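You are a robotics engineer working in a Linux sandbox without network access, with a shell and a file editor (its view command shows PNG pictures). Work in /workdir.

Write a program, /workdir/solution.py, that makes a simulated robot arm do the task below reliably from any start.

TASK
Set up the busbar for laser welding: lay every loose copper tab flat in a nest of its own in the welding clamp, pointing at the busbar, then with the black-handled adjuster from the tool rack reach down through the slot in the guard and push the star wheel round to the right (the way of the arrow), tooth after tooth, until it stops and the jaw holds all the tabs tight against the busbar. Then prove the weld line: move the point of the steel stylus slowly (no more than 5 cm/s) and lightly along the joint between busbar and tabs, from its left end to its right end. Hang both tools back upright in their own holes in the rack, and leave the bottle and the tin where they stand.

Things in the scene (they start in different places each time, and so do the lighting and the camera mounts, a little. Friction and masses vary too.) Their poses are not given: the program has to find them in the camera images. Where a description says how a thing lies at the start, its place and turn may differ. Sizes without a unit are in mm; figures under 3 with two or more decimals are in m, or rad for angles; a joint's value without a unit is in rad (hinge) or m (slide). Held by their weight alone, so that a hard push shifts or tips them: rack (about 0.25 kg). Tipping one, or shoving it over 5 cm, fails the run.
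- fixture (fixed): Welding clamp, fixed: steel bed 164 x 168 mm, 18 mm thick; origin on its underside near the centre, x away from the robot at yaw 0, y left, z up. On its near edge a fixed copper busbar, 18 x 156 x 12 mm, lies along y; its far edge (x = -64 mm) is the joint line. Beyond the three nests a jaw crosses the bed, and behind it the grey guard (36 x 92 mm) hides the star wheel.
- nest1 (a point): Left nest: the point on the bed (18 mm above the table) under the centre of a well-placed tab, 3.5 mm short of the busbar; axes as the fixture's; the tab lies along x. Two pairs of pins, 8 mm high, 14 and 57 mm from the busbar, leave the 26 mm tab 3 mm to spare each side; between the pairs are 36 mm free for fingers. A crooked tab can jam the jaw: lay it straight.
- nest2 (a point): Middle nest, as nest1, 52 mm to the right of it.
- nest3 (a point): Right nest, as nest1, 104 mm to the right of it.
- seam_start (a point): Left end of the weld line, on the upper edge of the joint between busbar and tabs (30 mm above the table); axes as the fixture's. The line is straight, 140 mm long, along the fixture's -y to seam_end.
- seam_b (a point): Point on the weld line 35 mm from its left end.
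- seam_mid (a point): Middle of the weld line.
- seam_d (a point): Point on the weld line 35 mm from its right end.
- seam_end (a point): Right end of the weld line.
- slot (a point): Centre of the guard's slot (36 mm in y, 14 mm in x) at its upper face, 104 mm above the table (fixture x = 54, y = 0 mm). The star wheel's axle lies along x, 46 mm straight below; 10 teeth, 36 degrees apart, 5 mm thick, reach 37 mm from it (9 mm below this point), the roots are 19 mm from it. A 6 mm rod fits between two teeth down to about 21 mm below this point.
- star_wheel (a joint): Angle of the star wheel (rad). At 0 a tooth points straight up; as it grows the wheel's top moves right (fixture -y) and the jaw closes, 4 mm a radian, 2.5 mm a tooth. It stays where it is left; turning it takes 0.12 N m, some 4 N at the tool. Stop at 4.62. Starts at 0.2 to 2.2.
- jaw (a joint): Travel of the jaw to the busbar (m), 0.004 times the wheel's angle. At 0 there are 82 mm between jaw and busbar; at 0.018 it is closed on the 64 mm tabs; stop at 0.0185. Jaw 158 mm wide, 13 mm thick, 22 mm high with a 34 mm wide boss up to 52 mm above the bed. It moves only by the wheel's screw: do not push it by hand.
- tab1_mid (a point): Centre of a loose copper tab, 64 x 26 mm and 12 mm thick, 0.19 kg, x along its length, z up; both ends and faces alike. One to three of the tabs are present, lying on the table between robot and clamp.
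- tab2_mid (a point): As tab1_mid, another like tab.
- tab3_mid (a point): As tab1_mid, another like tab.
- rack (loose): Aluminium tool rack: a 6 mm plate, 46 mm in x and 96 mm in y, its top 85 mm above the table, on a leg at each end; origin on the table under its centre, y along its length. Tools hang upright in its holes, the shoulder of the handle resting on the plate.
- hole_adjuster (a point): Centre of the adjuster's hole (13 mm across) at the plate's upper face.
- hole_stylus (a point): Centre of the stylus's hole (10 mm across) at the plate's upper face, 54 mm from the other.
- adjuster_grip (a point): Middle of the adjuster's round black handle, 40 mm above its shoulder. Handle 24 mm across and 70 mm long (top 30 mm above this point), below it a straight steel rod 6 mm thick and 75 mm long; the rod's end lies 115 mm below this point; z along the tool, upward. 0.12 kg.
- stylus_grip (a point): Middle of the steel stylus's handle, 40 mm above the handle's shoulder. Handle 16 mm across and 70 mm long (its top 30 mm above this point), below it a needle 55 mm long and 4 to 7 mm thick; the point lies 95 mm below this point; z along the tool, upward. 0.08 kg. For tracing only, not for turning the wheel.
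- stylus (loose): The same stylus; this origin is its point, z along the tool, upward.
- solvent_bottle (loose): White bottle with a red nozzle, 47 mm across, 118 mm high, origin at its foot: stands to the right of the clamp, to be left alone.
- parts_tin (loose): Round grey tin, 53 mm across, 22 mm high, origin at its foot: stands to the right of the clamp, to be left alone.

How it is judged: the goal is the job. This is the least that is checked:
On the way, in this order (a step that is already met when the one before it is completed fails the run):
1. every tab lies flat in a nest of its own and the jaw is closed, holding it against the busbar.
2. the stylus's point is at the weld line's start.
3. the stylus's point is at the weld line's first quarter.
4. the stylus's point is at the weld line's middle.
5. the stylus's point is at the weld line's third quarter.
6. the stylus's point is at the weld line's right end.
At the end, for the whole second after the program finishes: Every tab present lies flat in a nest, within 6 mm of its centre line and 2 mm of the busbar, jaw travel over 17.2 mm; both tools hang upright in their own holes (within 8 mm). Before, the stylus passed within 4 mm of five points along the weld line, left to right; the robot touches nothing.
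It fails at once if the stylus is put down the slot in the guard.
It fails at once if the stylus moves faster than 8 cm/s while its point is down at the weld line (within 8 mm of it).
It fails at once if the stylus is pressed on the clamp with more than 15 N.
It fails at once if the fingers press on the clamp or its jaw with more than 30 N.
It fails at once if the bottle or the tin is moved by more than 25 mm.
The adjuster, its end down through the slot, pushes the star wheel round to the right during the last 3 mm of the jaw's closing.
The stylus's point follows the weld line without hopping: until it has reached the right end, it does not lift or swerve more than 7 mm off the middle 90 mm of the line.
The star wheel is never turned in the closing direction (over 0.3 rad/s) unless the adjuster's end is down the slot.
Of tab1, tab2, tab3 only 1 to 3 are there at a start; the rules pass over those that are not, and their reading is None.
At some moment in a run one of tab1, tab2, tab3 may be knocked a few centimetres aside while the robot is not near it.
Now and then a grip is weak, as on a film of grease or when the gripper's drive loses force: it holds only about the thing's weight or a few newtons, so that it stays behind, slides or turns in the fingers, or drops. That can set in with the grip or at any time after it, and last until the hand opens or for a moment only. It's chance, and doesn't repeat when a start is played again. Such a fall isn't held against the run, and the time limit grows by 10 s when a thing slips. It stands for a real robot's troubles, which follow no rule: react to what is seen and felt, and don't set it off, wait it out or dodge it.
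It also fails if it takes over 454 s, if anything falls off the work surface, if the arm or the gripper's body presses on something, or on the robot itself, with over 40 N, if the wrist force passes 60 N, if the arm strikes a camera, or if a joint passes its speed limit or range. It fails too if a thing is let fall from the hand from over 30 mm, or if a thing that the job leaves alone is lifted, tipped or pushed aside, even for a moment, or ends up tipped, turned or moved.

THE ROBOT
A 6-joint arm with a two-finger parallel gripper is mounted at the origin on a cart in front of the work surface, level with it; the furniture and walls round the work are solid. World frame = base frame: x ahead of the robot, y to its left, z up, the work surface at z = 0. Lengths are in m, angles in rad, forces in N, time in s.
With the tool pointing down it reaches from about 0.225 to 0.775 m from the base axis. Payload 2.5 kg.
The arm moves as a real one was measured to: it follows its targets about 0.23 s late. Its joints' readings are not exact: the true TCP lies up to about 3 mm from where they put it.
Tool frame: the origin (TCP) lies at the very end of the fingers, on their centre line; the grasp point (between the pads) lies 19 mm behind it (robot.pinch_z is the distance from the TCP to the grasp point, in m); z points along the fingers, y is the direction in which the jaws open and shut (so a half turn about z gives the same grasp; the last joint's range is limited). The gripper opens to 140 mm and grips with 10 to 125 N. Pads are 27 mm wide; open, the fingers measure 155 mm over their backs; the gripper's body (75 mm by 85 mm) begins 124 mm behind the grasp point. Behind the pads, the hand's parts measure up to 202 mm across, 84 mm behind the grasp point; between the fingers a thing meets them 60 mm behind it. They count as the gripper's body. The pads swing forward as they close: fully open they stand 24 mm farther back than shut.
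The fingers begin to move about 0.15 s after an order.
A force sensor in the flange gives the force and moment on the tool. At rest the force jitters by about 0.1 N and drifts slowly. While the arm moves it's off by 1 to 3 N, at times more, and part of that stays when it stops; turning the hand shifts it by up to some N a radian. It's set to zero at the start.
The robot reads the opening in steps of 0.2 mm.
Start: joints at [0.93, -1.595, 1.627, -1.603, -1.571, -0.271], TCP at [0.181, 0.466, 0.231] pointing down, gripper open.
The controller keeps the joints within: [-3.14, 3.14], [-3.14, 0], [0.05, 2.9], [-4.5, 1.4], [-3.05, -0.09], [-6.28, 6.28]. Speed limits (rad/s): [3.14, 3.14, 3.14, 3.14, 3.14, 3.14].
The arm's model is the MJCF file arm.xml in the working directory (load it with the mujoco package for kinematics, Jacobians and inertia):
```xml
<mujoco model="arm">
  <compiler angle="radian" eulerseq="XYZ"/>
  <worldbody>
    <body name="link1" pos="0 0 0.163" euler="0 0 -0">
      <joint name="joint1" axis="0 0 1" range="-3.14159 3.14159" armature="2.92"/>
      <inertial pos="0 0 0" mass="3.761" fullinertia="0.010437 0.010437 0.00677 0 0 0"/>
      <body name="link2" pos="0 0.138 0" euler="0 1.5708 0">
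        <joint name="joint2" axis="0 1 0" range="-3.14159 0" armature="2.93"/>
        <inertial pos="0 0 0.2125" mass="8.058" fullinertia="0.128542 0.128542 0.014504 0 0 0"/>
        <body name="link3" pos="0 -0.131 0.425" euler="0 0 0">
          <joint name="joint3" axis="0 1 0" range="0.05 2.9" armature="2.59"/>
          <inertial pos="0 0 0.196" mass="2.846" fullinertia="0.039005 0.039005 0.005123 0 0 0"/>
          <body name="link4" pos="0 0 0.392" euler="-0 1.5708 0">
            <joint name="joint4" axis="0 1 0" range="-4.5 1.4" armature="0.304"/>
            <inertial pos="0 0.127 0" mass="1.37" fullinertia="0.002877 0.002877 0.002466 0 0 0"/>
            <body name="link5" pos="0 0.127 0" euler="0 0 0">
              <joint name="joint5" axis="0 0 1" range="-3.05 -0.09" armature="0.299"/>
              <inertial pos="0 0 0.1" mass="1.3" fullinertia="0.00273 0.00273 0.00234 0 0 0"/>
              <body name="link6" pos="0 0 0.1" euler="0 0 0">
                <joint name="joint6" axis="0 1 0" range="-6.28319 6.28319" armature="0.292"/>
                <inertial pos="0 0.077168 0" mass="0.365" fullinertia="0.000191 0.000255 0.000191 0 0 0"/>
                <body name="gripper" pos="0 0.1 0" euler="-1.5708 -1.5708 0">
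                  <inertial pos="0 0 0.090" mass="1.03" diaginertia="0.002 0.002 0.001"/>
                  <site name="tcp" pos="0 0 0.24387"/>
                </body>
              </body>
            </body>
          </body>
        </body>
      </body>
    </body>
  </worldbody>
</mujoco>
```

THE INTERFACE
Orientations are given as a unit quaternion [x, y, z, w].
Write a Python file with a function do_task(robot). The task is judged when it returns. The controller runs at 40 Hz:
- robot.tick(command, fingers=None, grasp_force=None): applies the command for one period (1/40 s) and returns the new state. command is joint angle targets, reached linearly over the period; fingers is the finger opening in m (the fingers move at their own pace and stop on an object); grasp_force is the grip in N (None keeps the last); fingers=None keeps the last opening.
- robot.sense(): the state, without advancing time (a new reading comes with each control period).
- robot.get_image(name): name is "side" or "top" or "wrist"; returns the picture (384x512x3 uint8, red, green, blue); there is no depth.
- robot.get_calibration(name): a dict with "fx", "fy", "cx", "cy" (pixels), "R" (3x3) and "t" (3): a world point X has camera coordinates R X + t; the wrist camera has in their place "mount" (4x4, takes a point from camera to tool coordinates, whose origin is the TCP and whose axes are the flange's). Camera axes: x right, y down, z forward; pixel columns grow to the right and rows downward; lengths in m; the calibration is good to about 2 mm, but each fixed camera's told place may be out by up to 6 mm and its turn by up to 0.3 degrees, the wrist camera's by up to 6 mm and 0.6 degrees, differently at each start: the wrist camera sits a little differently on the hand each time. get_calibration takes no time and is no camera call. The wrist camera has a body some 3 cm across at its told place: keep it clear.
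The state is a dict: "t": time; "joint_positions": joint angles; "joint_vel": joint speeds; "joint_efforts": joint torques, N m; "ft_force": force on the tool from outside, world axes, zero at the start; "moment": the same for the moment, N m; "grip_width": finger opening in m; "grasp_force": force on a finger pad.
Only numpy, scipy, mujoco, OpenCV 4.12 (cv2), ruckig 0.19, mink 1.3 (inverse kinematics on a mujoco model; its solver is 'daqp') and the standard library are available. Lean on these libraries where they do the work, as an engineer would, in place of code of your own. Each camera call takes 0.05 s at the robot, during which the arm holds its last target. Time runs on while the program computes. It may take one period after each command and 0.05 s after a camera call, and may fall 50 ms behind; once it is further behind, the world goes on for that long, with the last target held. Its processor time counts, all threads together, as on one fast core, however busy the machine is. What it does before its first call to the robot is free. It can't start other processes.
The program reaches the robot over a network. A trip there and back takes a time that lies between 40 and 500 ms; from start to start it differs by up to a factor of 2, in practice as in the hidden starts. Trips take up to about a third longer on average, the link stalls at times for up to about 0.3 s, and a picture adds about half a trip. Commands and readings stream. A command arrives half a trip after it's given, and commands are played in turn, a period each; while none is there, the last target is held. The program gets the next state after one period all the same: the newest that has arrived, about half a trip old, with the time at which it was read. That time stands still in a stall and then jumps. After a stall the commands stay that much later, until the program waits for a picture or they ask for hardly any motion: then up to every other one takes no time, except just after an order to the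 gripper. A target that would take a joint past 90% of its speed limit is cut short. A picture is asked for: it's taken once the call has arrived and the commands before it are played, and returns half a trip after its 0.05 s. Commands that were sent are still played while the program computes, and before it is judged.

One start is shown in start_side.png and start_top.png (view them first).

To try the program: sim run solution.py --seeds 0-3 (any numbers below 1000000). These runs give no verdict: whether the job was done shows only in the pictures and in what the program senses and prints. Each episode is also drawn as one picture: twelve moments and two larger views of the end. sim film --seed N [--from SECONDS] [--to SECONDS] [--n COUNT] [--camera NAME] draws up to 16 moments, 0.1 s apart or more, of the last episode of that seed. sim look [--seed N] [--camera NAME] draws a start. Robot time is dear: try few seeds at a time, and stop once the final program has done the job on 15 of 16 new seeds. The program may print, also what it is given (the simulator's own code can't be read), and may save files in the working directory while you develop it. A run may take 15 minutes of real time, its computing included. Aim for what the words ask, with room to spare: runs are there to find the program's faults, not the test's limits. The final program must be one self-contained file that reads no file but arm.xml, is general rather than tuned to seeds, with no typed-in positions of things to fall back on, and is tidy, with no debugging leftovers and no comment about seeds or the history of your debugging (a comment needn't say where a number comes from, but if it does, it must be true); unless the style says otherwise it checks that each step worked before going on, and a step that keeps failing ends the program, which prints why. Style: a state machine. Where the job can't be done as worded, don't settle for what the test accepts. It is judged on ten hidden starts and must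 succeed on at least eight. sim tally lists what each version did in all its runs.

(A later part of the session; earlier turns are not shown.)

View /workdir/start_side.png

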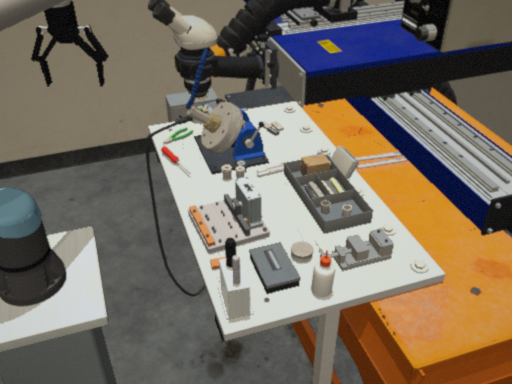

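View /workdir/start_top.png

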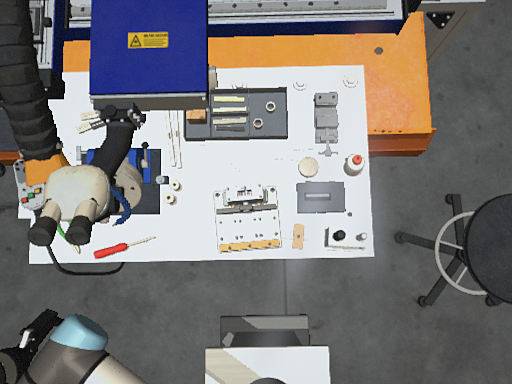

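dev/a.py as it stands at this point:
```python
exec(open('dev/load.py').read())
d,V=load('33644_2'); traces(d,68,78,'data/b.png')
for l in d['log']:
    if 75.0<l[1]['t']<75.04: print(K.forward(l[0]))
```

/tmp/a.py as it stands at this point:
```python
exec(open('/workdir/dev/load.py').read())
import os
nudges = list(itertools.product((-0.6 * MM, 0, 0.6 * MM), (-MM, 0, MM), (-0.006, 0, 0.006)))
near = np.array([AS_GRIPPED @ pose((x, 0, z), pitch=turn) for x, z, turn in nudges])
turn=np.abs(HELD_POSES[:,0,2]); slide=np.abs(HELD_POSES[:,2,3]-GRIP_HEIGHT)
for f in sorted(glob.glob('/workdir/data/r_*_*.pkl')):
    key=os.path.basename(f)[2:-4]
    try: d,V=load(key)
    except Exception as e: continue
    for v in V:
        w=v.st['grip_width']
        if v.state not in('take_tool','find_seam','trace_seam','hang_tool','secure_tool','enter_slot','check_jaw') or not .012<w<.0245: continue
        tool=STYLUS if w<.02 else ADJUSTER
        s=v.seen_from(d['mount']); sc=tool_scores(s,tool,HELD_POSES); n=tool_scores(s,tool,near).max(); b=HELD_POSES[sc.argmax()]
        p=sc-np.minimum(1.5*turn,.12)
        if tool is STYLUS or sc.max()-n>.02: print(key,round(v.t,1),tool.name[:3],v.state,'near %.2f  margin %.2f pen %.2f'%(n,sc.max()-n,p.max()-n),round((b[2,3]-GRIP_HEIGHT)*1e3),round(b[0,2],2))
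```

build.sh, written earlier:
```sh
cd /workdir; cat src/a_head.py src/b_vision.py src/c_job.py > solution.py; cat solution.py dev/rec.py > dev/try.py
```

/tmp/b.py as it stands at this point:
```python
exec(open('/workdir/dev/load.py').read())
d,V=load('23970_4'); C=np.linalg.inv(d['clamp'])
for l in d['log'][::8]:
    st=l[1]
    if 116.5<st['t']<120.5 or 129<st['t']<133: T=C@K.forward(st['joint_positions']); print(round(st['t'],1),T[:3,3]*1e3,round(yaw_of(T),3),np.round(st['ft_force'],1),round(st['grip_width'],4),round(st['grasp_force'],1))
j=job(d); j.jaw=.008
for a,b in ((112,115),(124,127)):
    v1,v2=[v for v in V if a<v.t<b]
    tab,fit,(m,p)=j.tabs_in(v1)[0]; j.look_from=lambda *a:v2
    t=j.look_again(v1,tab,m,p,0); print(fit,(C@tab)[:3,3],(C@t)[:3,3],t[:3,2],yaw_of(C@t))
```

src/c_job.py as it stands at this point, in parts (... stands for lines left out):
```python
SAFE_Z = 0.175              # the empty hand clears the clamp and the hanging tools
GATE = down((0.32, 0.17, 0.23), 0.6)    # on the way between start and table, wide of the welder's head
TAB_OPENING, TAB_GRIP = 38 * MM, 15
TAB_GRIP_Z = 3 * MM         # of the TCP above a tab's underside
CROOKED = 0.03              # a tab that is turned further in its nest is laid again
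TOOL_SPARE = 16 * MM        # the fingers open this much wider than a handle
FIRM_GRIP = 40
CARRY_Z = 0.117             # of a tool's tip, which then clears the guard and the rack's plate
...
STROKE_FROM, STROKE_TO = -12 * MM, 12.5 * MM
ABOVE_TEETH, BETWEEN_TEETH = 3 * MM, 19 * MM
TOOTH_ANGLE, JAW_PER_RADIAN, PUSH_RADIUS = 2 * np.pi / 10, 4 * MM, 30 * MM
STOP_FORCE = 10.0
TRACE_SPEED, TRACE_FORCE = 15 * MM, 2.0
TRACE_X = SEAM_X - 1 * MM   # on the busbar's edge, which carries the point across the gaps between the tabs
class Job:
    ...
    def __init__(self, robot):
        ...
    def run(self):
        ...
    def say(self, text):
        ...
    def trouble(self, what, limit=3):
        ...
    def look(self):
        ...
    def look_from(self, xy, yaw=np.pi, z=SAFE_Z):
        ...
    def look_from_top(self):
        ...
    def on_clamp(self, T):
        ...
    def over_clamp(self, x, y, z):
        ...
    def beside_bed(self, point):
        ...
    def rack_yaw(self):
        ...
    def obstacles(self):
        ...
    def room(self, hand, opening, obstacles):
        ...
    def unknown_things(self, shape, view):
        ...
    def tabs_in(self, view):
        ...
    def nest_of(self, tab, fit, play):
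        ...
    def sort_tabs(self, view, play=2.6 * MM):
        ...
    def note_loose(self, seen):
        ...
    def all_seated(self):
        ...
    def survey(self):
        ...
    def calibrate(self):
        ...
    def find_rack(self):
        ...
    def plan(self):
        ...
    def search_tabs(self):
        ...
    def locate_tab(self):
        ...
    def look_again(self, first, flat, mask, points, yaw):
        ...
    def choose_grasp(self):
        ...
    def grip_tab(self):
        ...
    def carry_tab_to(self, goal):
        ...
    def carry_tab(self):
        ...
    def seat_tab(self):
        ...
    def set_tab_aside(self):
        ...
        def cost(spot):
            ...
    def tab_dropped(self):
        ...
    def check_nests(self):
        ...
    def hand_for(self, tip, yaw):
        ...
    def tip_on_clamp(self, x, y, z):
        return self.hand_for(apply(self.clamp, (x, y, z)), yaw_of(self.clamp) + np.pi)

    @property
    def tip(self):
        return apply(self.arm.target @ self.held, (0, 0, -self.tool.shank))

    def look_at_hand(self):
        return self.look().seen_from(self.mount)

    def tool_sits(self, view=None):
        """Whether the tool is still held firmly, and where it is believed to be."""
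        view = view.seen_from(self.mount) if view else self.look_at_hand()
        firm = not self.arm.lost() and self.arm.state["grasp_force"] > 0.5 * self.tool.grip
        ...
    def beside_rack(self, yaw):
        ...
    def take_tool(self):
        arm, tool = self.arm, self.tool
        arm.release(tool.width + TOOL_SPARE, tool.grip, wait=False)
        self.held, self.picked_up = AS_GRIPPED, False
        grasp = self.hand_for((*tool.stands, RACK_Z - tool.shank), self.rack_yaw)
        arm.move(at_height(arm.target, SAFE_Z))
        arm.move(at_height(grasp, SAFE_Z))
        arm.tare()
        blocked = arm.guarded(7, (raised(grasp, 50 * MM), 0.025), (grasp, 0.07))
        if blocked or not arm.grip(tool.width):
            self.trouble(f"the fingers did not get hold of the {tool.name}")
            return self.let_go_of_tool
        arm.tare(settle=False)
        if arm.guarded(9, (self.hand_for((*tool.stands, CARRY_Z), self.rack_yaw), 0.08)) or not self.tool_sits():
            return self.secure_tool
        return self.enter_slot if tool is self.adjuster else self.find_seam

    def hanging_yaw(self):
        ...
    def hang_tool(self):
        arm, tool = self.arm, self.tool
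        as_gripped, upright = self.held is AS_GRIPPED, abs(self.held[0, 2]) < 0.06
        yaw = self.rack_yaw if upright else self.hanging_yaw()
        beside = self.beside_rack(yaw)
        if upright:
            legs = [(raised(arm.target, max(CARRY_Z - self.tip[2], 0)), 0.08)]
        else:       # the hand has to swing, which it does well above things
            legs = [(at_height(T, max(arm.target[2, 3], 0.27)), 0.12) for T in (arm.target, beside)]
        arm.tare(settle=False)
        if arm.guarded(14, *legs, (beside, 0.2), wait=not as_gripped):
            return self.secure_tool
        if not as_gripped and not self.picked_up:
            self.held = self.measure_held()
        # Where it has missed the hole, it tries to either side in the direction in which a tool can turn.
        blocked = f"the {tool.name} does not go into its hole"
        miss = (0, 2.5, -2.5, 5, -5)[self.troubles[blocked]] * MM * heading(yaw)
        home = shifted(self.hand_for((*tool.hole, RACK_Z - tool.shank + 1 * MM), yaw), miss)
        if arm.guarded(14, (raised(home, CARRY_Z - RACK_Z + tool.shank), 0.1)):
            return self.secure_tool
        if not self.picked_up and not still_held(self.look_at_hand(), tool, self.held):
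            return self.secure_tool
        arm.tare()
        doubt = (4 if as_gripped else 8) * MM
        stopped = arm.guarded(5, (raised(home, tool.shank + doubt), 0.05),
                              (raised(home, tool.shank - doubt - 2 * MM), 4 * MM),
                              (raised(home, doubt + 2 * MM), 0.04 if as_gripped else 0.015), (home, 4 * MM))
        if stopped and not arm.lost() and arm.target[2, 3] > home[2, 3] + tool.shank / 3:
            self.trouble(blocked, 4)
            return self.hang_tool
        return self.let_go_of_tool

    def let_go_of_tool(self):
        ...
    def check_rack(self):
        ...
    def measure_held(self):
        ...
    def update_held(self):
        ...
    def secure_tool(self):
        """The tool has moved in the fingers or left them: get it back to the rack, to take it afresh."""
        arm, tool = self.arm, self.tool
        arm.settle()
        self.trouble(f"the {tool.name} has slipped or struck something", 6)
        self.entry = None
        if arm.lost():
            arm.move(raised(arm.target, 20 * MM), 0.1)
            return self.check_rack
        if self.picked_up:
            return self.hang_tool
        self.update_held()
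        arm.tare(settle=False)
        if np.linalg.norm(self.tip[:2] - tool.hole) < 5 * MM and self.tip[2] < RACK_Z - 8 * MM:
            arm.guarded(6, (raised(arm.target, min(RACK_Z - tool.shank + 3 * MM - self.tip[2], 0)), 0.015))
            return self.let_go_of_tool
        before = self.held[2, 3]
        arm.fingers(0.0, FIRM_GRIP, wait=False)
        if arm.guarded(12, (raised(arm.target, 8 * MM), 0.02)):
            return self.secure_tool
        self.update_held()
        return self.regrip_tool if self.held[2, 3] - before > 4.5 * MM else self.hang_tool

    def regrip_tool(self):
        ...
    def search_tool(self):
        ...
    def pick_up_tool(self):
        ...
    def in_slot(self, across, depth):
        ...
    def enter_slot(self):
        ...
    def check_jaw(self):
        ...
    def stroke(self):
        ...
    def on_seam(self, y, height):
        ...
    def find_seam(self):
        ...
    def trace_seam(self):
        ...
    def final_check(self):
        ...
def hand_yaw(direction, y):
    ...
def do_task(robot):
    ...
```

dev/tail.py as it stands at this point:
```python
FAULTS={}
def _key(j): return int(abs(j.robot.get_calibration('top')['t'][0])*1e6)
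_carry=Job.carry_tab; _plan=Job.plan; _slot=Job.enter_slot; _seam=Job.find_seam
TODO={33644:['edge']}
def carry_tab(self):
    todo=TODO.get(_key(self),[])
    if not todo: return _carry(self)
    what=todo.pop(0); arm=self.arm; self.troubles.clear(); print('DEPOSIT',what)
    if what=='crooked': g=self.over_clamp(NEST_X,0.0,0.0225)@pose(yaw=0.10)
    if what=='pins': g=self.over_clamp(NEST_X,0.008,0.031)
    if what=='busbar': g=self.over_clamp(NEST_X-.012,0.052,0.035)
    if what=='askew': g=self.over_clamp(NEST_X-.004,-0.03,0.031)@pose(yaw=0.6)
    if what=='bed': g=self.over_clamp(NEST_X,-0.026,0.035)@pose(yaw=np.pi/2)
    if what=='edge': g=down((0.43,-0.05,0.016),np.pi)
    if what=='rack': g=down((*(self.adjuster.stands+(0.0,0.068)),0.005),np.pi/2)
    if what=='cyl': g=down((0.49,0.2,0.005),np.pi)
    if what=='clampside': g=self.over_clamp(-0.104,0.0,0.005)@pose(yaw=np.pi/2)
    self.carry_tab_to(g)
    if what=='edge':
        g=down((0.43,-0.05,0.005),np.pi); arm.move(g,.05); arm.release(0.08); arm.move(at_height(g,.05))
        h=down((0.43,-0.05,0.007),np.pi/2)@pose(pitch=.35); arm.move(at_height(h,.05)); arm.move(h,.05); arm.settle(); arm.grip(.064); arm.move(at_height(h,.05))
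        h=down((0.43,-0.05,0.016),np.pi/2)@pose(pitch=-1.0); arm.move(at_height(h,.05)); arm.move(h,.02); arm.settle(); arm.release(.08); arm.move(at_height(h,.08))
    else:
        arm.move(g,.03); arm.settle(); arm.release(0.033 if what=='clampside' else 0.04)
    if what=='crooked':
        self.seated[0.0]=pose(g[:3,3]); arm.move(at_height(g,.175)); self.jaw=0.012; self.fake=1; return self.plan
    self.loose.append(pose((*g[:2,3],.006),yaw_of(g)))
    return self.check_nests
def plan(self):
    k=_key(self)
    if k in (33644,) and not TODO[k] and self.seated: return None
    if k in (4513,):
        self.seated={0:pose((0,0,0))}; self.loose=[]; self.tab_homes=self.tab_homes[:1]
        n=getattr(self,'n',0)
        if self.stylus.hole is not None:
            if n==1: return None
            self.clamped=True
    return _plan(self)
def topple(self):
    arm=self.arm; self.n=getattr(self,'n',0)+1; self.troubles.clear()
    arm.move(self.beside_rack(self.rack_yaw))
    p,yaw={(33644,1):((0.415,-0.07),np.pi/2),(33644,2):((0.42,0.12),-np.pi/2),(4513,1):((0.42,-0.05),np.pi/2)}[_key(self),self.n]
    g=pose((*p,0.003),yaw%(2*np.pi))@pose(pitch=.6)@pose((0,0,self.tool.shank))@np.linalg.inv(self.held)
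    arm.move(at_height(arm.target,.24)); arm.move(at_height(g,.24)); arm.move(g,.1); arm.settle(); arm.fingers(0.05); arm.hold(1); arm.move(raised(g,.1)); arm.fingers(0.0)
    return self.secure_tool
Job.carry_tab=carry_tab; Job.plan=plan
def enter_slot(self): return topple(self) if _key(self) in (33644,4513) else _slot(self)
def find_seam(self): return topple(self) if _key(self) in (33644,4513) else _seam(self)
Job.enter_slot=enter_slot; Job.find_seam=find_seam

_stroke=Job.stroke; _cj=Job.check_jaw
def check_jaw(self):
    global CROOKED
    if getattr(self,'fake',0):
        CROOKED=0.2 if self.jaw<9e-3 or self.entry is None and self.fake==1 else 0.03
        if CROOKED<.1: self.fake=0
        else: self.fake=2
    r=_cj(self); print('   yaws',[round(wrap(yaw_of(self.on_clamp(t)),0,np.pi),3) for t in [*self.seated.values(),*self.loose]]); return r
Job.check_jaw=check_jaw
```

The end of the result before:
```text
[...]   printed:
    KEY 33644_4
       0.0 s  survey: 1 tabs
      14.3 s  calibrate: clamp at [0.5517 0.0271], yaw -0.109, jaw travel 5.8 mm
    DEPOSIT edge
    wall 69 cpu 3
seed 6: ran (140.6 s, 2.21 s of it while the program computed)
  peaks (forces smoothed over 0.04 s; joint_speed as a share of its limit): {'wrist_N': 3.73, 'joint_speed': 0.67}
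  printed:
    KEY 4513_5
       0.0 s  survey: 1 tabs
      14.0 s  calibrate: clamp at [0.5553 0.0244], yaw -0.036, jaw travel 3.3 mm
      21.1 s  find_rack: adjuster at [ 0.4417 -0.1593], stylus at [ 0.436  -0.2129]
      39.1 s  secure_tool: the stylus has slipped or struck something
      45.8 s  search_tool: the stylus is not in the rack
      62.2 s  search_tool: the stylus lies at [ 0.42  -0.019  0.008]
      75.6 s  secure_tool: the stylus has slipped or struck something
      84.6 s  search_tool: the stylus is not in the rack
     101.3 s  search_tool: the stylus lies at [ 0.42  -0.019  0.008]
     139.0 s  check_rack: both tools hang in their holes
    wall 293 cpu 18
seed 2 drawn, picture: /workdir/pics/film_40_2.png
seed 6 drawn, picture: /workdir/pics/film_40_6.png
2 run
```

```bash
cd /workdir && cat > /tmp/b.py <<'E'
exec(open('/workdir/dev/load.py').read())
d,V=load('33644_4'); C=np.linalg.inv(d['clamp'])
for l in d['log'][-100::20]:
    st=l[1]; T=K.forward(st['joint_positions']); print(round(st['t'],1),T[:3,3]*1e3,T[:3,2],np.round(st['ft_force'],1),round(st['grip_width'],4),round(st['grasp_force'],1))
d,V=load('4513_5')
for l in d['log'][::8]:
    st=l[1]; T=K.forward(st['joint_positions'])
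    if 73<st['t']<76 or 112<st['t']<115: print(round(st['t'],1),T[:3,3]*1e3,np.round(st['ft_force'],1),round(st['grip_width'],4),round(st['grasp_force'],1))
E
python3 /tmp/b.py
```

```text
30.3 [429.9974 -49.9963  49.5847] [-0.0068  0.0004 -1.    ] [-1.2  1.3 -0.3] 0.08 0.0
30.6 [429.991  -49.971   49.9539] [-0.0476  0.0132 -0.9988] [-1.4  1.5 -0.3] 0.08 0.0
31.3 [429.9681 -49.9042  49.9178] [-0.122   0.1303 -0.9839] [ 0.6  1.9 -0.4] 0.08 0.0
31.8 [429.7006 -49.9405  49.7052] [-0.0546  0.296  -0.9536] [ 0.5 -0.  -0.4] 0.08 0.0
32.3 [430.0404 -50.0736  46.815 ] [-0.0014  0.3416 -0.9398] [0.6 0.1 0.2] 0.08 0.0
73.2 [419.9956  16.1964   8.6738] [-1.2 -6.2  2.1] 0.032 0.0
73.4 [419.996   16.1964   8.6319] [-1.4 -6.1  1.9] 0.032 0.0
73.6 [419.9915  16.196    8.621 ] [-1.2 -5.9  2.1] 0.0261 0.0
73.8 [420.1415  16.1272   8.8054] [-1.9 -5.6  4.8] 0.0124 40.6
74.0 [420.0236  16.1841   8.6557] [-1.4 -6.   2.2] 0.0154 4.7
74.2 [420.0245  16.1879   8.6522] [-1.3 -5.9  2.7] 0.0154 4.4
74.4 [419.8945  16.1897  10.1129] [-1.5 -6.3  0.6] 0.0154 3.9
74.6 [420.2543  16.0704  22.3428] [-0.9 -5.5  1.7] 0.001 0.0
74.8 [420.2552  16.216   44.1497] [-1.6 -5.9  0.5] 0.0 0.0
75.0 [420.3628  16.2307  66.6372] [-1.3 -6.1  2.5] 0.0 0.0
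75.2 [420.2897  16.2218  81.1168] [-1.4 -6.6  1.3] 0.0 0.0
75.3 [420.0896  16.2011  84.0809] [-2.  -6.4  1.4] 0.0 0.0
75.6 [420.0323  16.196   84.9954] [-2.1 -6.1  1.4] 0.0 0.0
75.8 [419.9911  16.1923  85.0944] [-2.  -6.1  1.3] 0.0 0.0
76.0 [420.0012  16.1969  85.1271] [-1.9 -5.9  1.1] 0.0 0.0
112.1 [420.1965  16.1013   8.9076] [-1.5 -6.2  1.8] 0.032 0.0
112.3 [420.1876  16.1042   8.6599] [-1.3 -6.1  1.9] 0.032 0.0
112.5 [420.1913  16.0995   8.6304] [-1.1 -6.2  1.7] 0.032 0.0
112.7 [420.1905  16.0957   8.6248] [-1.4 -6.2  1.7] 0.0261 0.0
112.9 [420.3452  16.0332   8.8003] [-1.7 -5.9  4.4] 0.0124 40.5
113.1 [420.3556  16.0392   8.8058] [-1.9 -6.1  4.3] 0.0124 40.5
113.3 [420.3487  16.0386   8.8104] [-1.4 -6.   4. ] 0.0124 40.5
113.5 [420.0652  16.1252  10.485 ] [-1.5 -6.5  0.5] 0.0124 40.3
113.7 [420.1317  16.121   22.9219] [-1.2 -6.2 -0.5] 0.0124 40.3
113.9 [420.381   16.146   42.2161] [-1.7 -6.4  0.7] 0.0124 40.3
114.0 [420.4806  16.1548  60.6731] [-1.7 -6.3  0.5] 0.0124 40.3
114.3 [420.5157  16.158   92.5043] [-2.6 -6.5  0.5] 0.0124 40.3
114.5 [420.5126  16.1591 115.491 ] [-1.7 -6.7  0. ] 0.0124 40.3
114.7 [420.5098  16.1588 135.4915] [-1.4 -6.3  0.2] 0.0124 40.3
114.9 [420.4424  16.1565 159.7569] [-1.4 -5.5  0.6] 0.0124 40.3
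```

```bash
cd /workdir && python3 - <<'E'
exec(open('/tmp/sub.py').read())
sub('src/c_job.py',[
("""        if arm.guarded(9, (self.hand_for((*tool.stands, CARRY_Z), self.rack_yaw), 0.08)) or not self.tool_sits():
            return self.secure_tool
""","""        # The hold is checked while the shank is still in its hole, and again before the tool is carried off.
        for goal in (raised(grasp, 25 * MM), self.hand_for((*tool.stands, CARRY_Z), self.rack_yaw)):
            if arm.guarded(9, (goal, 0.08)) or not self.tool_sits():
                return self.secure_tool
"""),
("""        beside = self.beside_rack(yaw)
        if upright:
            legs = [(raised(arm.target, max(CARRY_Z - self.tip[2], 0)), 0.08)]
        else:       # the hand has to swing, which it does well above things
            legs = [(at_height(T, max(arm.target[2, 3], 0.27)), 0.12) for T in (arm.target, beside)]
        arm.tare(settle=False)
        if arm.guarded(14, *legs, (beside, 0.2), wait=not as_gripped):
""","""        beside = self.beside_rack(yaw)
        if upright:
            legs = [(raised(arm.target, max(CARRY_Z - self.tip[2], 0)), 0.08)]
        else:       # the hand has to swing, which it does well above things
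            legs = [(at_height(T, max(arm.target[2, 3], 0.27)), 0.12) for T in (arm.target, beside)]
        if not (upright and self.over_hole):
            legs.append((beside, 0.2))
        arm.tare(settle=False)
        if arm.guarded(14, *legs, wait=not as_gripped):
"""),
("""        if np.linalg.norm(self.tip[:2] - tool.hole) < 5 * MM and self.tip[2] < RACK_Z - 8 * MM:
""","""        if self.over_hole and self.tip[2] < RACK_Z - 8 * MM:
"""),
("""    def look_at_hand(self):
""","""    @property
    def over_hole(self):
        return np.linalg.norm(self.tip[:2] - self.tool.hole) < 6 * MM

    def look_at_hand(self):
"""),
])
s=open('dev/tail.py').read()
s=s.replace("TODO={33644:['edge']}","TODO={24630:['edge']}").replace("if k in (33644,) and not","if k in (24630,) and not").replace("(0.43,-0.05,","(0.43,0.13,")
s=s.replace("FAULTS={}","FAULTS={4513:[('take_tool',1,400,0.0175,3)]}").replace("def find_seam(self): return topple(self) if _key(self) in (33644,4513) else _seam(self)","def find_seam(self): self.n=1; return self.hang_tool")
s+='''
_ts=Job.tool_sits
def tool_sits(self,view=None):
    self.k=getattr(self,'k',0)+1
    r=_ts(self,view); print('  sits',self.k,r,round(self.arm.state['t'],1)); return r and self.k not in (1,3)
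Job.tool_sits=tool_sits
FAULTS={}
'''
open('dev/tail.py','w').write(s)
E
sh dev/build.sh; cat dev/try.py dev/tail.py > dev/inject.py; sim run dev/inject.py --seeds 5,6
```

```text
seed 5: stopped at 36.26 s: the arm or the gripper's body pressed on something with over 40 N (arm wrist2 on laser_head_c4) (36.26 s, 0.24 s of it while the program computed)
  peaks (forces smoothed over 0.04 s; joint_speed as a share of its limit): {'wrist_N': 15.31, 'joint_speed': 0.49}
  printed:
    KEY 24630_4
       0.0 s  survey: 3 tabs
      14.2 s  calibrate: clamp at [0.587  0.0521], yaw -0.061, jaw travel 3.7 mm
    DEPOSIT edge
    wall 75 cpu 3
seed 6: ran (97.41 s, 0.4 s of it while the program computed)
  peaks (forces smoothed over 0.04 s; joint_speed as a share of its limit): {'wrist_N': 1.35, 'joint_speed': 0.49}
  printed:
    KEY 4513_6
       0.0 s  survey: 1 tabs
      14.0 s  calibrate: clamp at [0.5553 0.0244], yaw -0.036, jaw travel 3.3 mm
      21.1 s  find_rack: adjuster at [ 0.4417 -0.1593], stylus at [ 0.436  -0.2129]
      sits 1 True 28.8
      28.8 s  secure_tool: the stylus has slipped or struck something
      35.7 s  check_rack: both tools hang in their holes
      sits 2 True 43.4
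      sits 3 True 45.9
      46.0 s  secure_tool: the stylus has slipped or struck something
      61.3 s  check_rack: both tools hang in their holes
      sits 4 False 69.1
      69.2 s  secure_tool: the stylus has slipped or struck something
      69.7 s  secure_tool: the stylus has slid by 25 mm and turned by -0.00 rad
      73.4 s  check_rack: both tools hang in their holes
      sits 5 True 80.9
      sits 6 True 83.3
      95.8 s  check_rack: both tools hang in their holes
    wall 257 cpu 9
seed 5 drawn, picture: /workdir/pics/film_42_5.png
seed 6 drawn, picture: /workdir/pics/film_42_6.png
2 run
```

```bash
cd /workdir && python3 - <<'E'
s=open('dev/tail.py').read()
s=s.replace("(0.43,0.13,","(0.43,-0.05,").replace("if not todo: return _carry(self)","if not todo or len(self.seated)<2: return _carry(self)").replace("not TODO[k] and self.seated:","not TODO[k] and self.all_seated:")
open('dev/tail.py','w').write(s)
E
cat dev/try.py dev/tail.py > dev/inject.py; python3 -m pyflakes solution.py 2>&1 | head; (sim run dev/inject.py --seeds 5 > /tmp/edge.txt 2>&1 &) ; sim run solution.py --seeds 100-102; cat /tmp/edge.txt
```

```text
seed 100: ran (218.14 s, 0.69 s of it while the program computed)
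  peaks (forces smoothed over 0.04 s; joint_speed as a share of its limit): {'wrist_N': 13.34, 'joint_speed': 0.5}
  printed:
       0.0 s  survey: 3 tabs
      13.4 s  calibrate: clamp at [0.5879 0.0413], yaw -0.123, jaw travel 5.0 mm
      34.0 s  check_nests: 1 of 3 tabs seated
      53.0 s  check_nests: 2 of 3 tabs seated
      71.4 s  check_nests: 3 of 3 tabs seated
      77.2 s  find_rack: adjuster at [ 0.4336 -0.1712], stylus at [ 0.4457 -0.2234]
      94.5 s  check_jaw: jaw travel 5.1 mm, 3 tabs seated
     104.9 s  check_jaw: jaw travel 7.4 mm, 3 tabs seated
     112.9 s  check_jaw: jaw travel 9.9 mm, 3 tabs seated
     121.2 s  check_jaw: jaw travel 12.4 mm, 3 tabs seated
     129.2 s  check_jaw: jaw travel 14.9 mm, 3 tabs seated
     137.1 s  check_jaw: jaw travel 17.4 mm, 3 tabs seated
     145.7 s  check_jaw: jaw travel 18.3 mm, 3 tabs seated
     161.6 s  check_rack: both tools hang in their holes
     196.3 s  trace_seam: traced with 0.4 to 3.1 N, mean 1.6 N
     213.7 s  check_rack: both tools hang in their holes
     216.6 s  final_check: done: jaw travel 18.3 mm, widest gap to the busbar -0.2 mm
seed 101: ran (324.35 s, 0.95 s of it while the program computed)
  peaks (forces smoothed over 0.04 s; joint_speed as a share of its limit): {'wrist_N': 28.57, 'joint_speed': 0.5}
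  printed:
       0.0 s  survey: 3 tabs
      14.6 s  calibrate: clamp at [0.5889 0.0271], yaw 0.019, jaw travel 8.5 mm
      21.6 s  find_rack: adjuster at [ 0.4269 -0.1582], stylus at [ 0.4224 -0.2121]
      41.3 s  set_tab_aside: a tab had to be laid aside
      45.6 s  locate_tab: a tab is not where it was
      64.9 s  set_tab_aside: a tab had to be laid aside
      89.9 s  check_nests: 1 of 3 tabs seated
      98.8 s  tab_dropped: the tab has slipped out of the fingers
     102.7 s  check_nests: 1 of 3 tabs seated
     123.4 s  check_nests: 2 of 3 tabs seated
     143.5 s  check_nests: 3 of 3 tabs seated
     163.2 s  check_jaw: jaw travel 7.9 mm, 3 tabs seated
     173.8 s  check_jaw: jaw travel 9.8 mm, 3 tabs seated
     182.2 s  check_jaw: jaw travel 12.1 mm, 3 tabs seated
     190.6 s  check_jaw: jaw travel 14.5 mm, 3 tabs seated
     198.7 s  check_jaw: jaw travel 17.5 mm, 3 tabs seated
     207.8 s  check_jaw: jaw travel 18.0 mm, 3 tabs seated
     224.4 s  check_rack: both tools hang in their holes
     244.4 s  find_seam: the stylus did not meet the busbar where it should
     246.0 s  secure_tool: the stylus has slipped or struck something
     264.4 s  check_rack: both tools hang in their holes
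     300.9 s  trace_seam: traced with 0.5 to 3.4 N, mean 1.7 N
     319.3 s  check_rack: both tools hang in their holes
     322.6 s  final_check: done: jaw travel 18.1 mm, widest gap to the busbar -0.3 mm
seed 102: ran (209.17 s, 0.28 s of it while the program computed)
  peaks (forces smoothed over 0.04 s; joint_speed as a share of its limit): {'wrist_N': 13.1, 'joint_speed': 0.49}
  printed:
       0.0 s  survey: 1 tabs
      14.8 s  calibrate: clamp at [0.5414 0.0228], yaw -0.056, jaw travel 2.0 mm
      22.3 s  find_rack: adjuster at [ 0.4205 -0.149 ], stylus at [ 0.4219 -0.2028]
      42.7 s  check_nests: 1 of 1 tabs seated
      62.5 s  check_jaw: jaw travel 2.1 mm, 1 tabs seated
      71.7 s  check_jaw: jaw travel 2.2 mm, 1 tabs seated
      71.7 s  check_jaw: the jaw has hardly moved
      80.1 s  check_jaw: jaw travel 4.7 mm, 1 tabs seated
      88.6 s  check_jaw: jaw travel 7.3 mm, 1 tabs seated
      96.9 s  check_jaw: jaw travel 9.9 mm, 1 tabs seated
     105.3 s  check_jaw: jaw travel 12.3 mm, 1 tabs seated
     113.8 s  check_jaw: jaw travel 14.8 mm, 1 tabs seated
     122.2 s  check_jaw: jaw travel 17.3 mm, 1 tabs seated
     131.4 s  check_jaw: jaw travel 18.5 mm, 1 tabs seated
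     148.0 s  check_rack: both tools hang in their holes
     185.4 s  trace_seam: traced with -0.1 to 3.5 N, mean 1.6 N
     204.1 s  check_rack: both tools hang in their holes
     207.5 s  final_check: done: jaw travel 18.2 mm, widest gap to the busbar -0.1 mm
seed 100 drawn, picture: /workdir/pics/film_46_100.png
seed 101 drawn, picture: /workdir/pics/film_46_101.png
seed 102 drawn, picture: /workdir/pics/film_46_102.png
3 run
seed 5: stopped at 147.43 s: the arm or the gripper's body pressed on something with over 40 N (gripper body/arm wrist3 on adjuster_c1) (147.43 s, 0.89 s of it while the program computed)
  peaks (forces smoothed over 0.04 s; joint_speed as a share of its limit): {'wrist_N': 38.52, 'joint_speed': 0.48}
  printed:
    KEY 24630_5
       0.0 s  survey: 3 tabs
      14.2 s  calibrate: clamp at [0.587  0.0521], yaw -0.060, jaw travel 3.7 mm
      35.6 s  check_nests: 1 of 3 tabs seated
      44.0 s  tab_dropped: the tab has slipped out of the fingers
      47.8 s  check_nests: 1 of 3 tabs seated
      56.4 s  tab_dropped: the tab has slipped out of the fingers
      60.2 s  check_nests: 1 of 3 tabs seated
      79.4 s  check_nests: 1 of 3 tabs seated
      99.3 s  check_nests: 2 of 3 tabs seated
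    DEPOSIT edge
     127.9 s  check_nests: 2 of 3 tabs seated
    wall 278 cpu 11
seed 5 drawn, picture: /workdir/pics/film_43_5.png
1 run
```

```bash
cd /workdir && sim film --seed 101 --from 22 --to 70 --n 16 --camera top; sim film --seed 101 --from 236 --to 248 --n 12 --camera wrist
```

View /workdir/pics/film_46_101.png

```text
picture: /workdir/pics/part_8_101.png
picture: /workdir/pics/part_9_101.png
```

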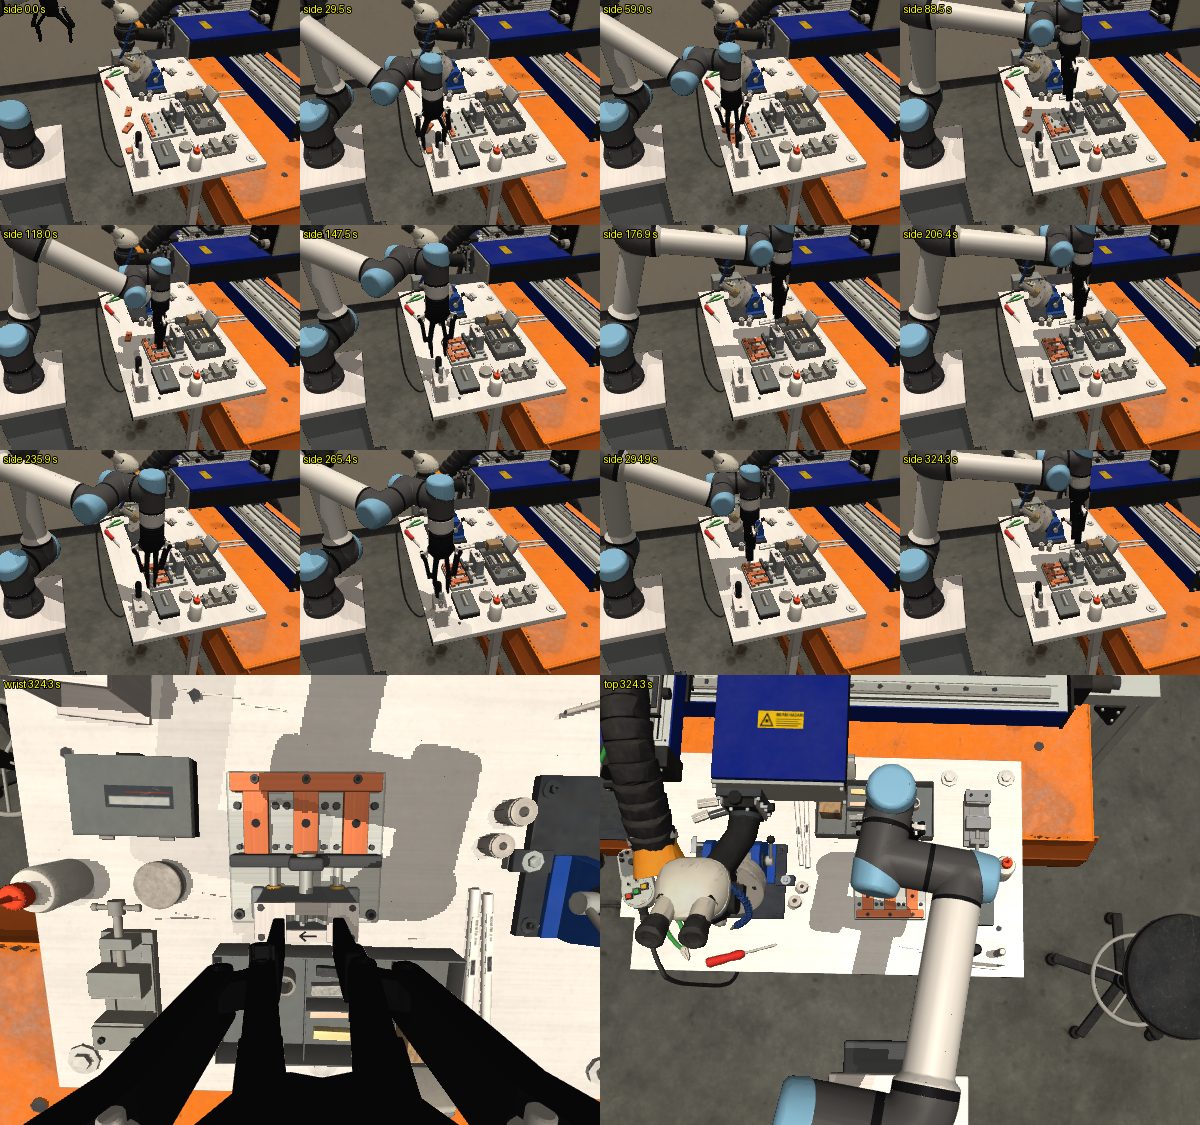

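View /workdir/pics/part_8_101.png

View /workdir/pics/part_9_101.png

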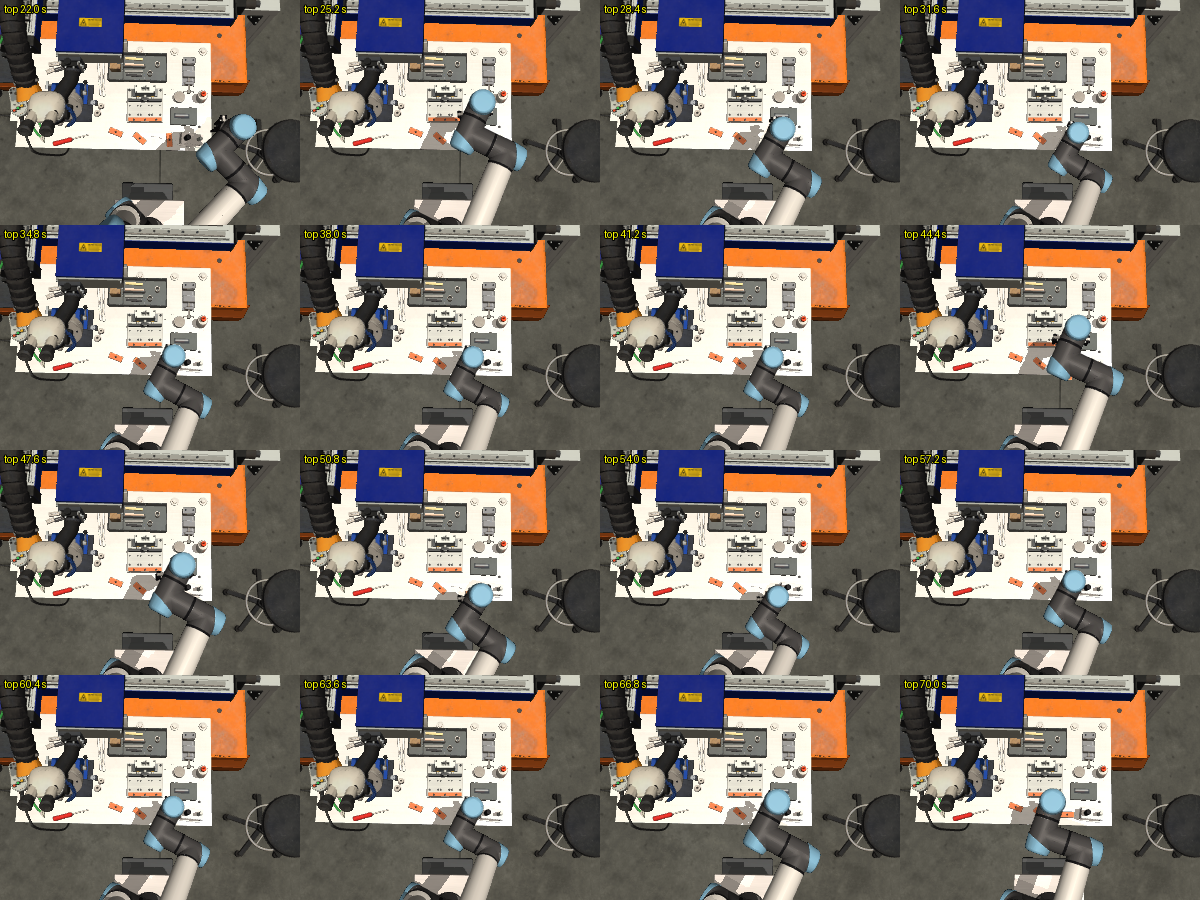

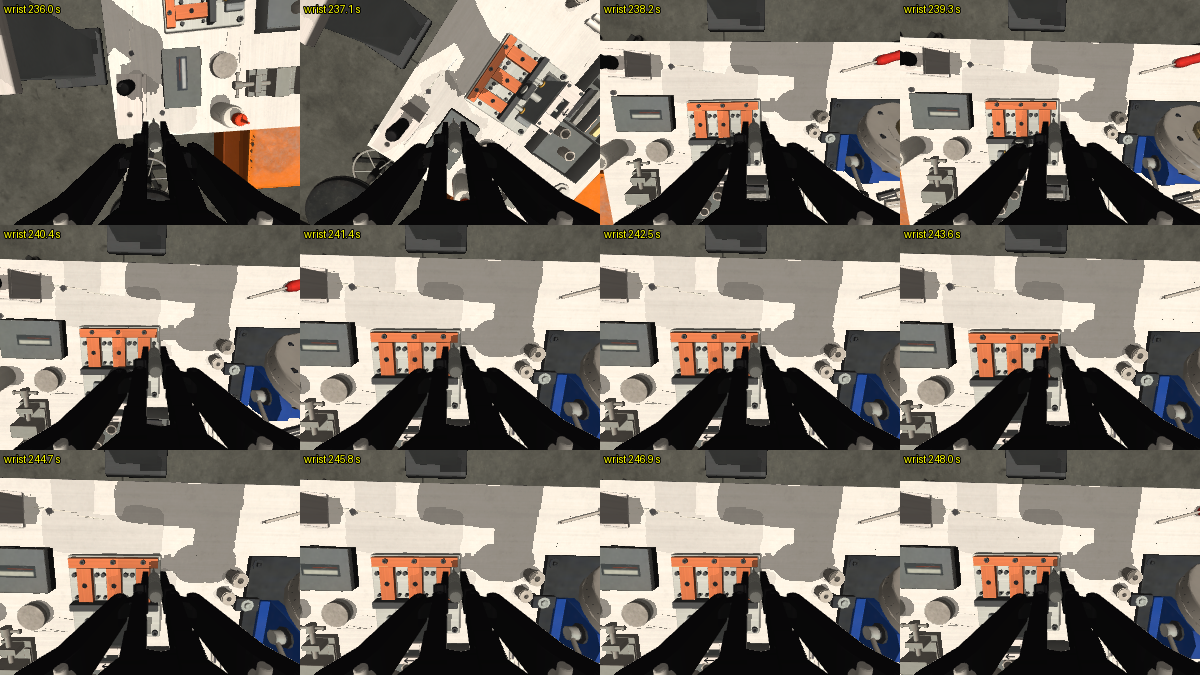

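```bash
cd /workdir && cat > /tmp/a.py <<'E'
exec(open('/workdir/dev/load.py').read())
for key in ('1588_0','21176_1','23970_0','23970_4','24630_1','33644_0','4513_1','589_0'):
    d,V=load(key); t0=[v.t for v in V if v.state=='find_seam'][-1]; t1=[v.t for v in V if v.state=='trace_seam'][0]
    L=[l for l in d['log'] if t0<l[1]['t']<t1]
    z=np.array([K.forward(l[1]['joint_positions'])[2,3]-.094 for l in L])*1e3; F=np.array([l[1]['ft_force'][2] for l in L]); F-=F[:8].mean(); F=np.convolve(F,np.ones(4)/4,'same')
    print(key); print(' z',np.round(z[::20],1).tolist()); print(' F',np.round(F[::20],1).tolist()); 
    free=np.flatnonzero(z<1.0)[0]; print(' free range',F[:free].min().round(2),F[:free].max().round(2))
E
python3 /tmp/a.py
```

```text
1588_0
 z [13.9, 13.9, 13.0, 8.2, 5.5, 4.7, 4.0, 3.3, 2.5, 1.9, 1.6, 1.4, 1.1, 0.9, 0.7, 0.4, 0.2, 0.0, 0.0, 0.1, 0.1, 0.1, 0.1, 0.1, 0.0, 0.0, 0.0, 0.0, 0.0, 0.0, -0.0, -0.0, 0.0, -0.0, -0.0, -0.0, -0.0, 0.0, 0.0, -0.0, -0.0, -0.0, -0.0, -0.0, 8.3]
 F [-0.1, 0.0, 0.2, -0.0, 0.0, -0.5, -0.4, -0.4, -0.2, -0.2, -0.1, -0.1, -0.0, -0.1, -0.1, -0.1, 0.3, 2.5, 2.7, 0.5, 0.5, 0.6, 1.0, 1.2, 0.9, 1.7, 1.4, 2.3, 1.8, 1.9, 2.1, 2.1, 2.3, 2.1, 2.2, 1.8, 1.7, 2.0, 1.6, 1.3, 1.6, 2.4, 2.6, 2.4, -0.7]
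 free range -0.64 0.34
21176_1
 z [13.9, 13.9, 11.8, 7.1, 5.5, 4.7, 3.9, 3.1, 2.4, 1.9, 1.6, 1.4, 1.1, 0.9, 0.6, 0.4, 0.1, 0.0, -0.1, 0.0, 0.0, 0.0, 0.0, 0.0, -0.0, -0.0, -0.0, -0.0, -0.0, -0.0, -0.0, -0.0, -0.0, -0.0, -0.0, -0.0, -0.0, -0.0, -0.0, -0.0, -0.0, -0.0, -0.0, -0.0, 5.9, 11.6]
 F [-0.0, 0.1, -0.0, -0.1, 0.1, 0.2, -0.1, -0.3, -0.2, -0.2, -0.3, -0.4, -0.4, -0.3, -0.4, -0.2, -0.2, 1.4, 3.3, 0.6, 1.0, 1.0, 1.2, 1.4, 1.9, 1.7, 1.5, 1.9, 1.5, 1.8, 2.4, 2.0, 2.2, 1.9, 1.9, 2.2, 2.1, 2.2, 1.9, 2.0, 1.5, 2.1, 2.3, 2.2, -1.0, -0.3]
 free range -0.61 0.27
23970_0
 z [13.9, 13.9, 11.7, 6.9, 5.3, 4.6, 3.8, 3.0, 2.3, 1.8, 1.6, 1.3, 1.1, 0.8, 0.6, 0.3, 0.1, -0.1, -0.1, -0.1, -0.1, -0.1, -0.1, -0.1, -0.1, -0.1, -0.1, -0.1, -0.2, -0.2, -0.2, -0.2, -0.2, -0.2, -0.2, -0.2, -0.2, -0.2, -0.2, -0.2, -0.2, -0.2, -0.2, -0.2, 7.9]
 F [-0.0, 0.3, -0.3, -0.4, 0.0, -0.1, -0.4, -0.2, -0.6, -0.4, -0.3, -0.4, -0.4, -0.5, -0.4, -0.3, -0.0, 1.7, 1.8, 0.8, 0.8, 0.7, 1.7, 1.1, 1.8, 1.6, 1.8, 1.9, 1.8, 1.7, 1.9, 2.3, 1.8, 2.0, 2.1, 1.8, 2.1, 2.0, 2.2, 2.2, 2.3, 2.2, 1.9, 1.6, -0.8]
 free range -0.79 0.28
23970_4
 z [13.9, 13.9, 10.9, 6.5, 5.3, 4.5, 3.8, 3.0, 2.3, 1.8, 1.6, 1.3, 1.1, 0.8, 0.6, 0.4, 0.1, -0.1, -0.1, -0.1, -0.1, -0.1, -0.1, -0.1, -0.1, -0.1, -0.1, -0.1, -0.1, -0.1, -0.1, -0.1, -0.1, -0.1, -0.1, -0.1, -0.1, -0.1, -0.1, 8.9]
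 F [-0.0, -0.1, -0.1, 0.4, 0.3, 0.2, 0.5, 0.5, 0.3, 0.4, 0.2, 0.4, 0.5, 0.4, 0.4, 0.6, 0.5, 2.1, 1.7, 0.9, 1.2, 1.5, 1.4, 1.1, 1.8, 1.7, 1.8, 2.1, 1.9, 2.1, 1.6, 1.9, 1.8, 2.0, 2.3, 2.0, 2.3, 1.9, 1.8, 0.1]
 free range -0.53 0.71
24630_1
 z [13.9, 13.9, 12.3, 8.9, 5.6, 4.6, 3.9, 3.2, 2.4, 1.9, 1.6, 1.4, 1.1, 0.9, 0.6, 0.4, 0.1, 0.0, 0.1, 0.1, 0.1, 0.1, 0.1, 0.1, 0.1, 0.0, 0.1, 0.1, 0.1, 0.0, 0.0, 0.0, 0.1, 0.0, 0.0, 0.0, 0.0, 0.0, 0.0, 0.0, 0.0, 0.0, 0.0, 0.6, 11.0]
 F [0.0, 0.1, -0.3, -0.1, -0.1, -0.2, -0.2, 0.2, 0.3, 0.3, 0.5, 0.2, 0.2, 0.3, 0.1, 0.1, 0.7, 2.8, 1.4, 0.7, 0.8, 0.7, 1.5, 1.4, 1.6, 1.9, 1.5, 1.6, 2.0, 1.6, 1.9, 1.6, 1.6, 2.0, 2.0, 2.2, 1.6, 2.0, 2.0, 1.7, 2.7, 2.6, 2.0, -0.7, -0.3]
 free range -0.42 0.54
33644_0
 z [13.9, 13.9, 12.4, 7.7, 5.5, 4.7, 3.9, 3.2, 2.5, 1.9, 1.6, 1.4, 1.1, 0.9, 0.7, 0.4, 0.1, 0.0, 0.0, 0.1, 0.1, 0.1, 0.1, 0.0, 0.0, 0.0, 0.0, 0.0, 0.0, 0.0, 0.0, 0.0, 0.0, 0.0, 0.0, 0.0, 0.0, 0.0, 0.0, 0.0, -0.0, 0.0, 0.0, 0.0, 7.0]
 F [0.0, 0.0, 0.5, 0.6, 0.3, 0.3, 0.4, 0.5, 0.5, 0.5, 0.3, 0.3, 0.3, 0.2, 0.1, 0.4, 0.3, 2.5, 2.1, 0.8, 1.4, 1.6, 1.9, 1.4, 2.0, 1.7, 1.3, 2.1, 2.0, 2.2, 1.9, 2.1, 1.8, 1.8, 1.7, 1.7, 1.8, 1.8, 2.4, 2.1, 2.0, 2.4, 2.2, 2.2, -0.2]
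 free range -0.1 0.75
4513_1
 z [13.9, 13.9, 12.1, 7.2, 5.4, 4.6, 3.9, 3.2, 2.4, 1.9, 1.6, 1.4, 1.1, 0.9, 0.6, 0.4, 0.1, 0.0, 0.1, 0.1, 0.1, 0.0, 0.0, 0.0, 0.0, -0.0, -0.0, -0.0, -0.1, -0.1, -0.1, -0.1, -0.2, -0.2, -0.2, -0.2, -0.2, -0.2, -0.2, 8.8]
 F [-0.0, -0.1, -0.1, 0.0, -0.4, -0.3, 0.1, 0.1, -0.1, -0.2, -0.0, 0.2, 0.2, 0.3, 0.3, 0.2, 0.4, 2.8, 1.6, 0.7, 0.9, 1.0, 1.1, 1.0, 1.9, 1.4, 1.4, 2.4, 0.6, 1.4, 0.5, 0.8, 1.8, 1.7, 2.0, 1.6, 1.8, 1.5, 1.2, 0.8]
 free range -0.48 0.35
589_0
 z [13.9, 13.9, 12.6, 7.7, 5.5, 4.7, 3.9, 3.2, 2.5, 1.9, 1.6, 1.4, 1.1, 0.9, 0.6, 0.4, 0.2, 0.0, 0.1, 0.1, 0.1, 0.1, 0.1, 0.1, 0.0, 0.0, 0.0, 0.0, 0.0, 0.0, 0.0, 0.0, 0.0, 0.0, 0.0, 0.0, 0.0, 0.0, 0.0, 0.0, 0.0, 0.0, 0.0, 0.0, 5.7, 11.7]
 F [-0.0, 0.1, 0.1, 0.2, 0.1, 0.2, 0.0, 0.1, 0.3, 0.2, 0.1, -0.1, -0.1, -0.2, -0.2, 0.0, 0.1, 2.2, 1.6, 0.3, 0.4, 1.0, 0.9, 1.7, 1.9, 2.0, 1.6, 1.8, 2.0, 1.9, 2.4, 2.0, 2.0, 2.4, 1.9, 1.9, 1.7, 2.7, 2.1, 2.4, 2.5, 2.3, 1.6, 1.6, -0.6, -0.0]
 free range -0.25 0.49
```

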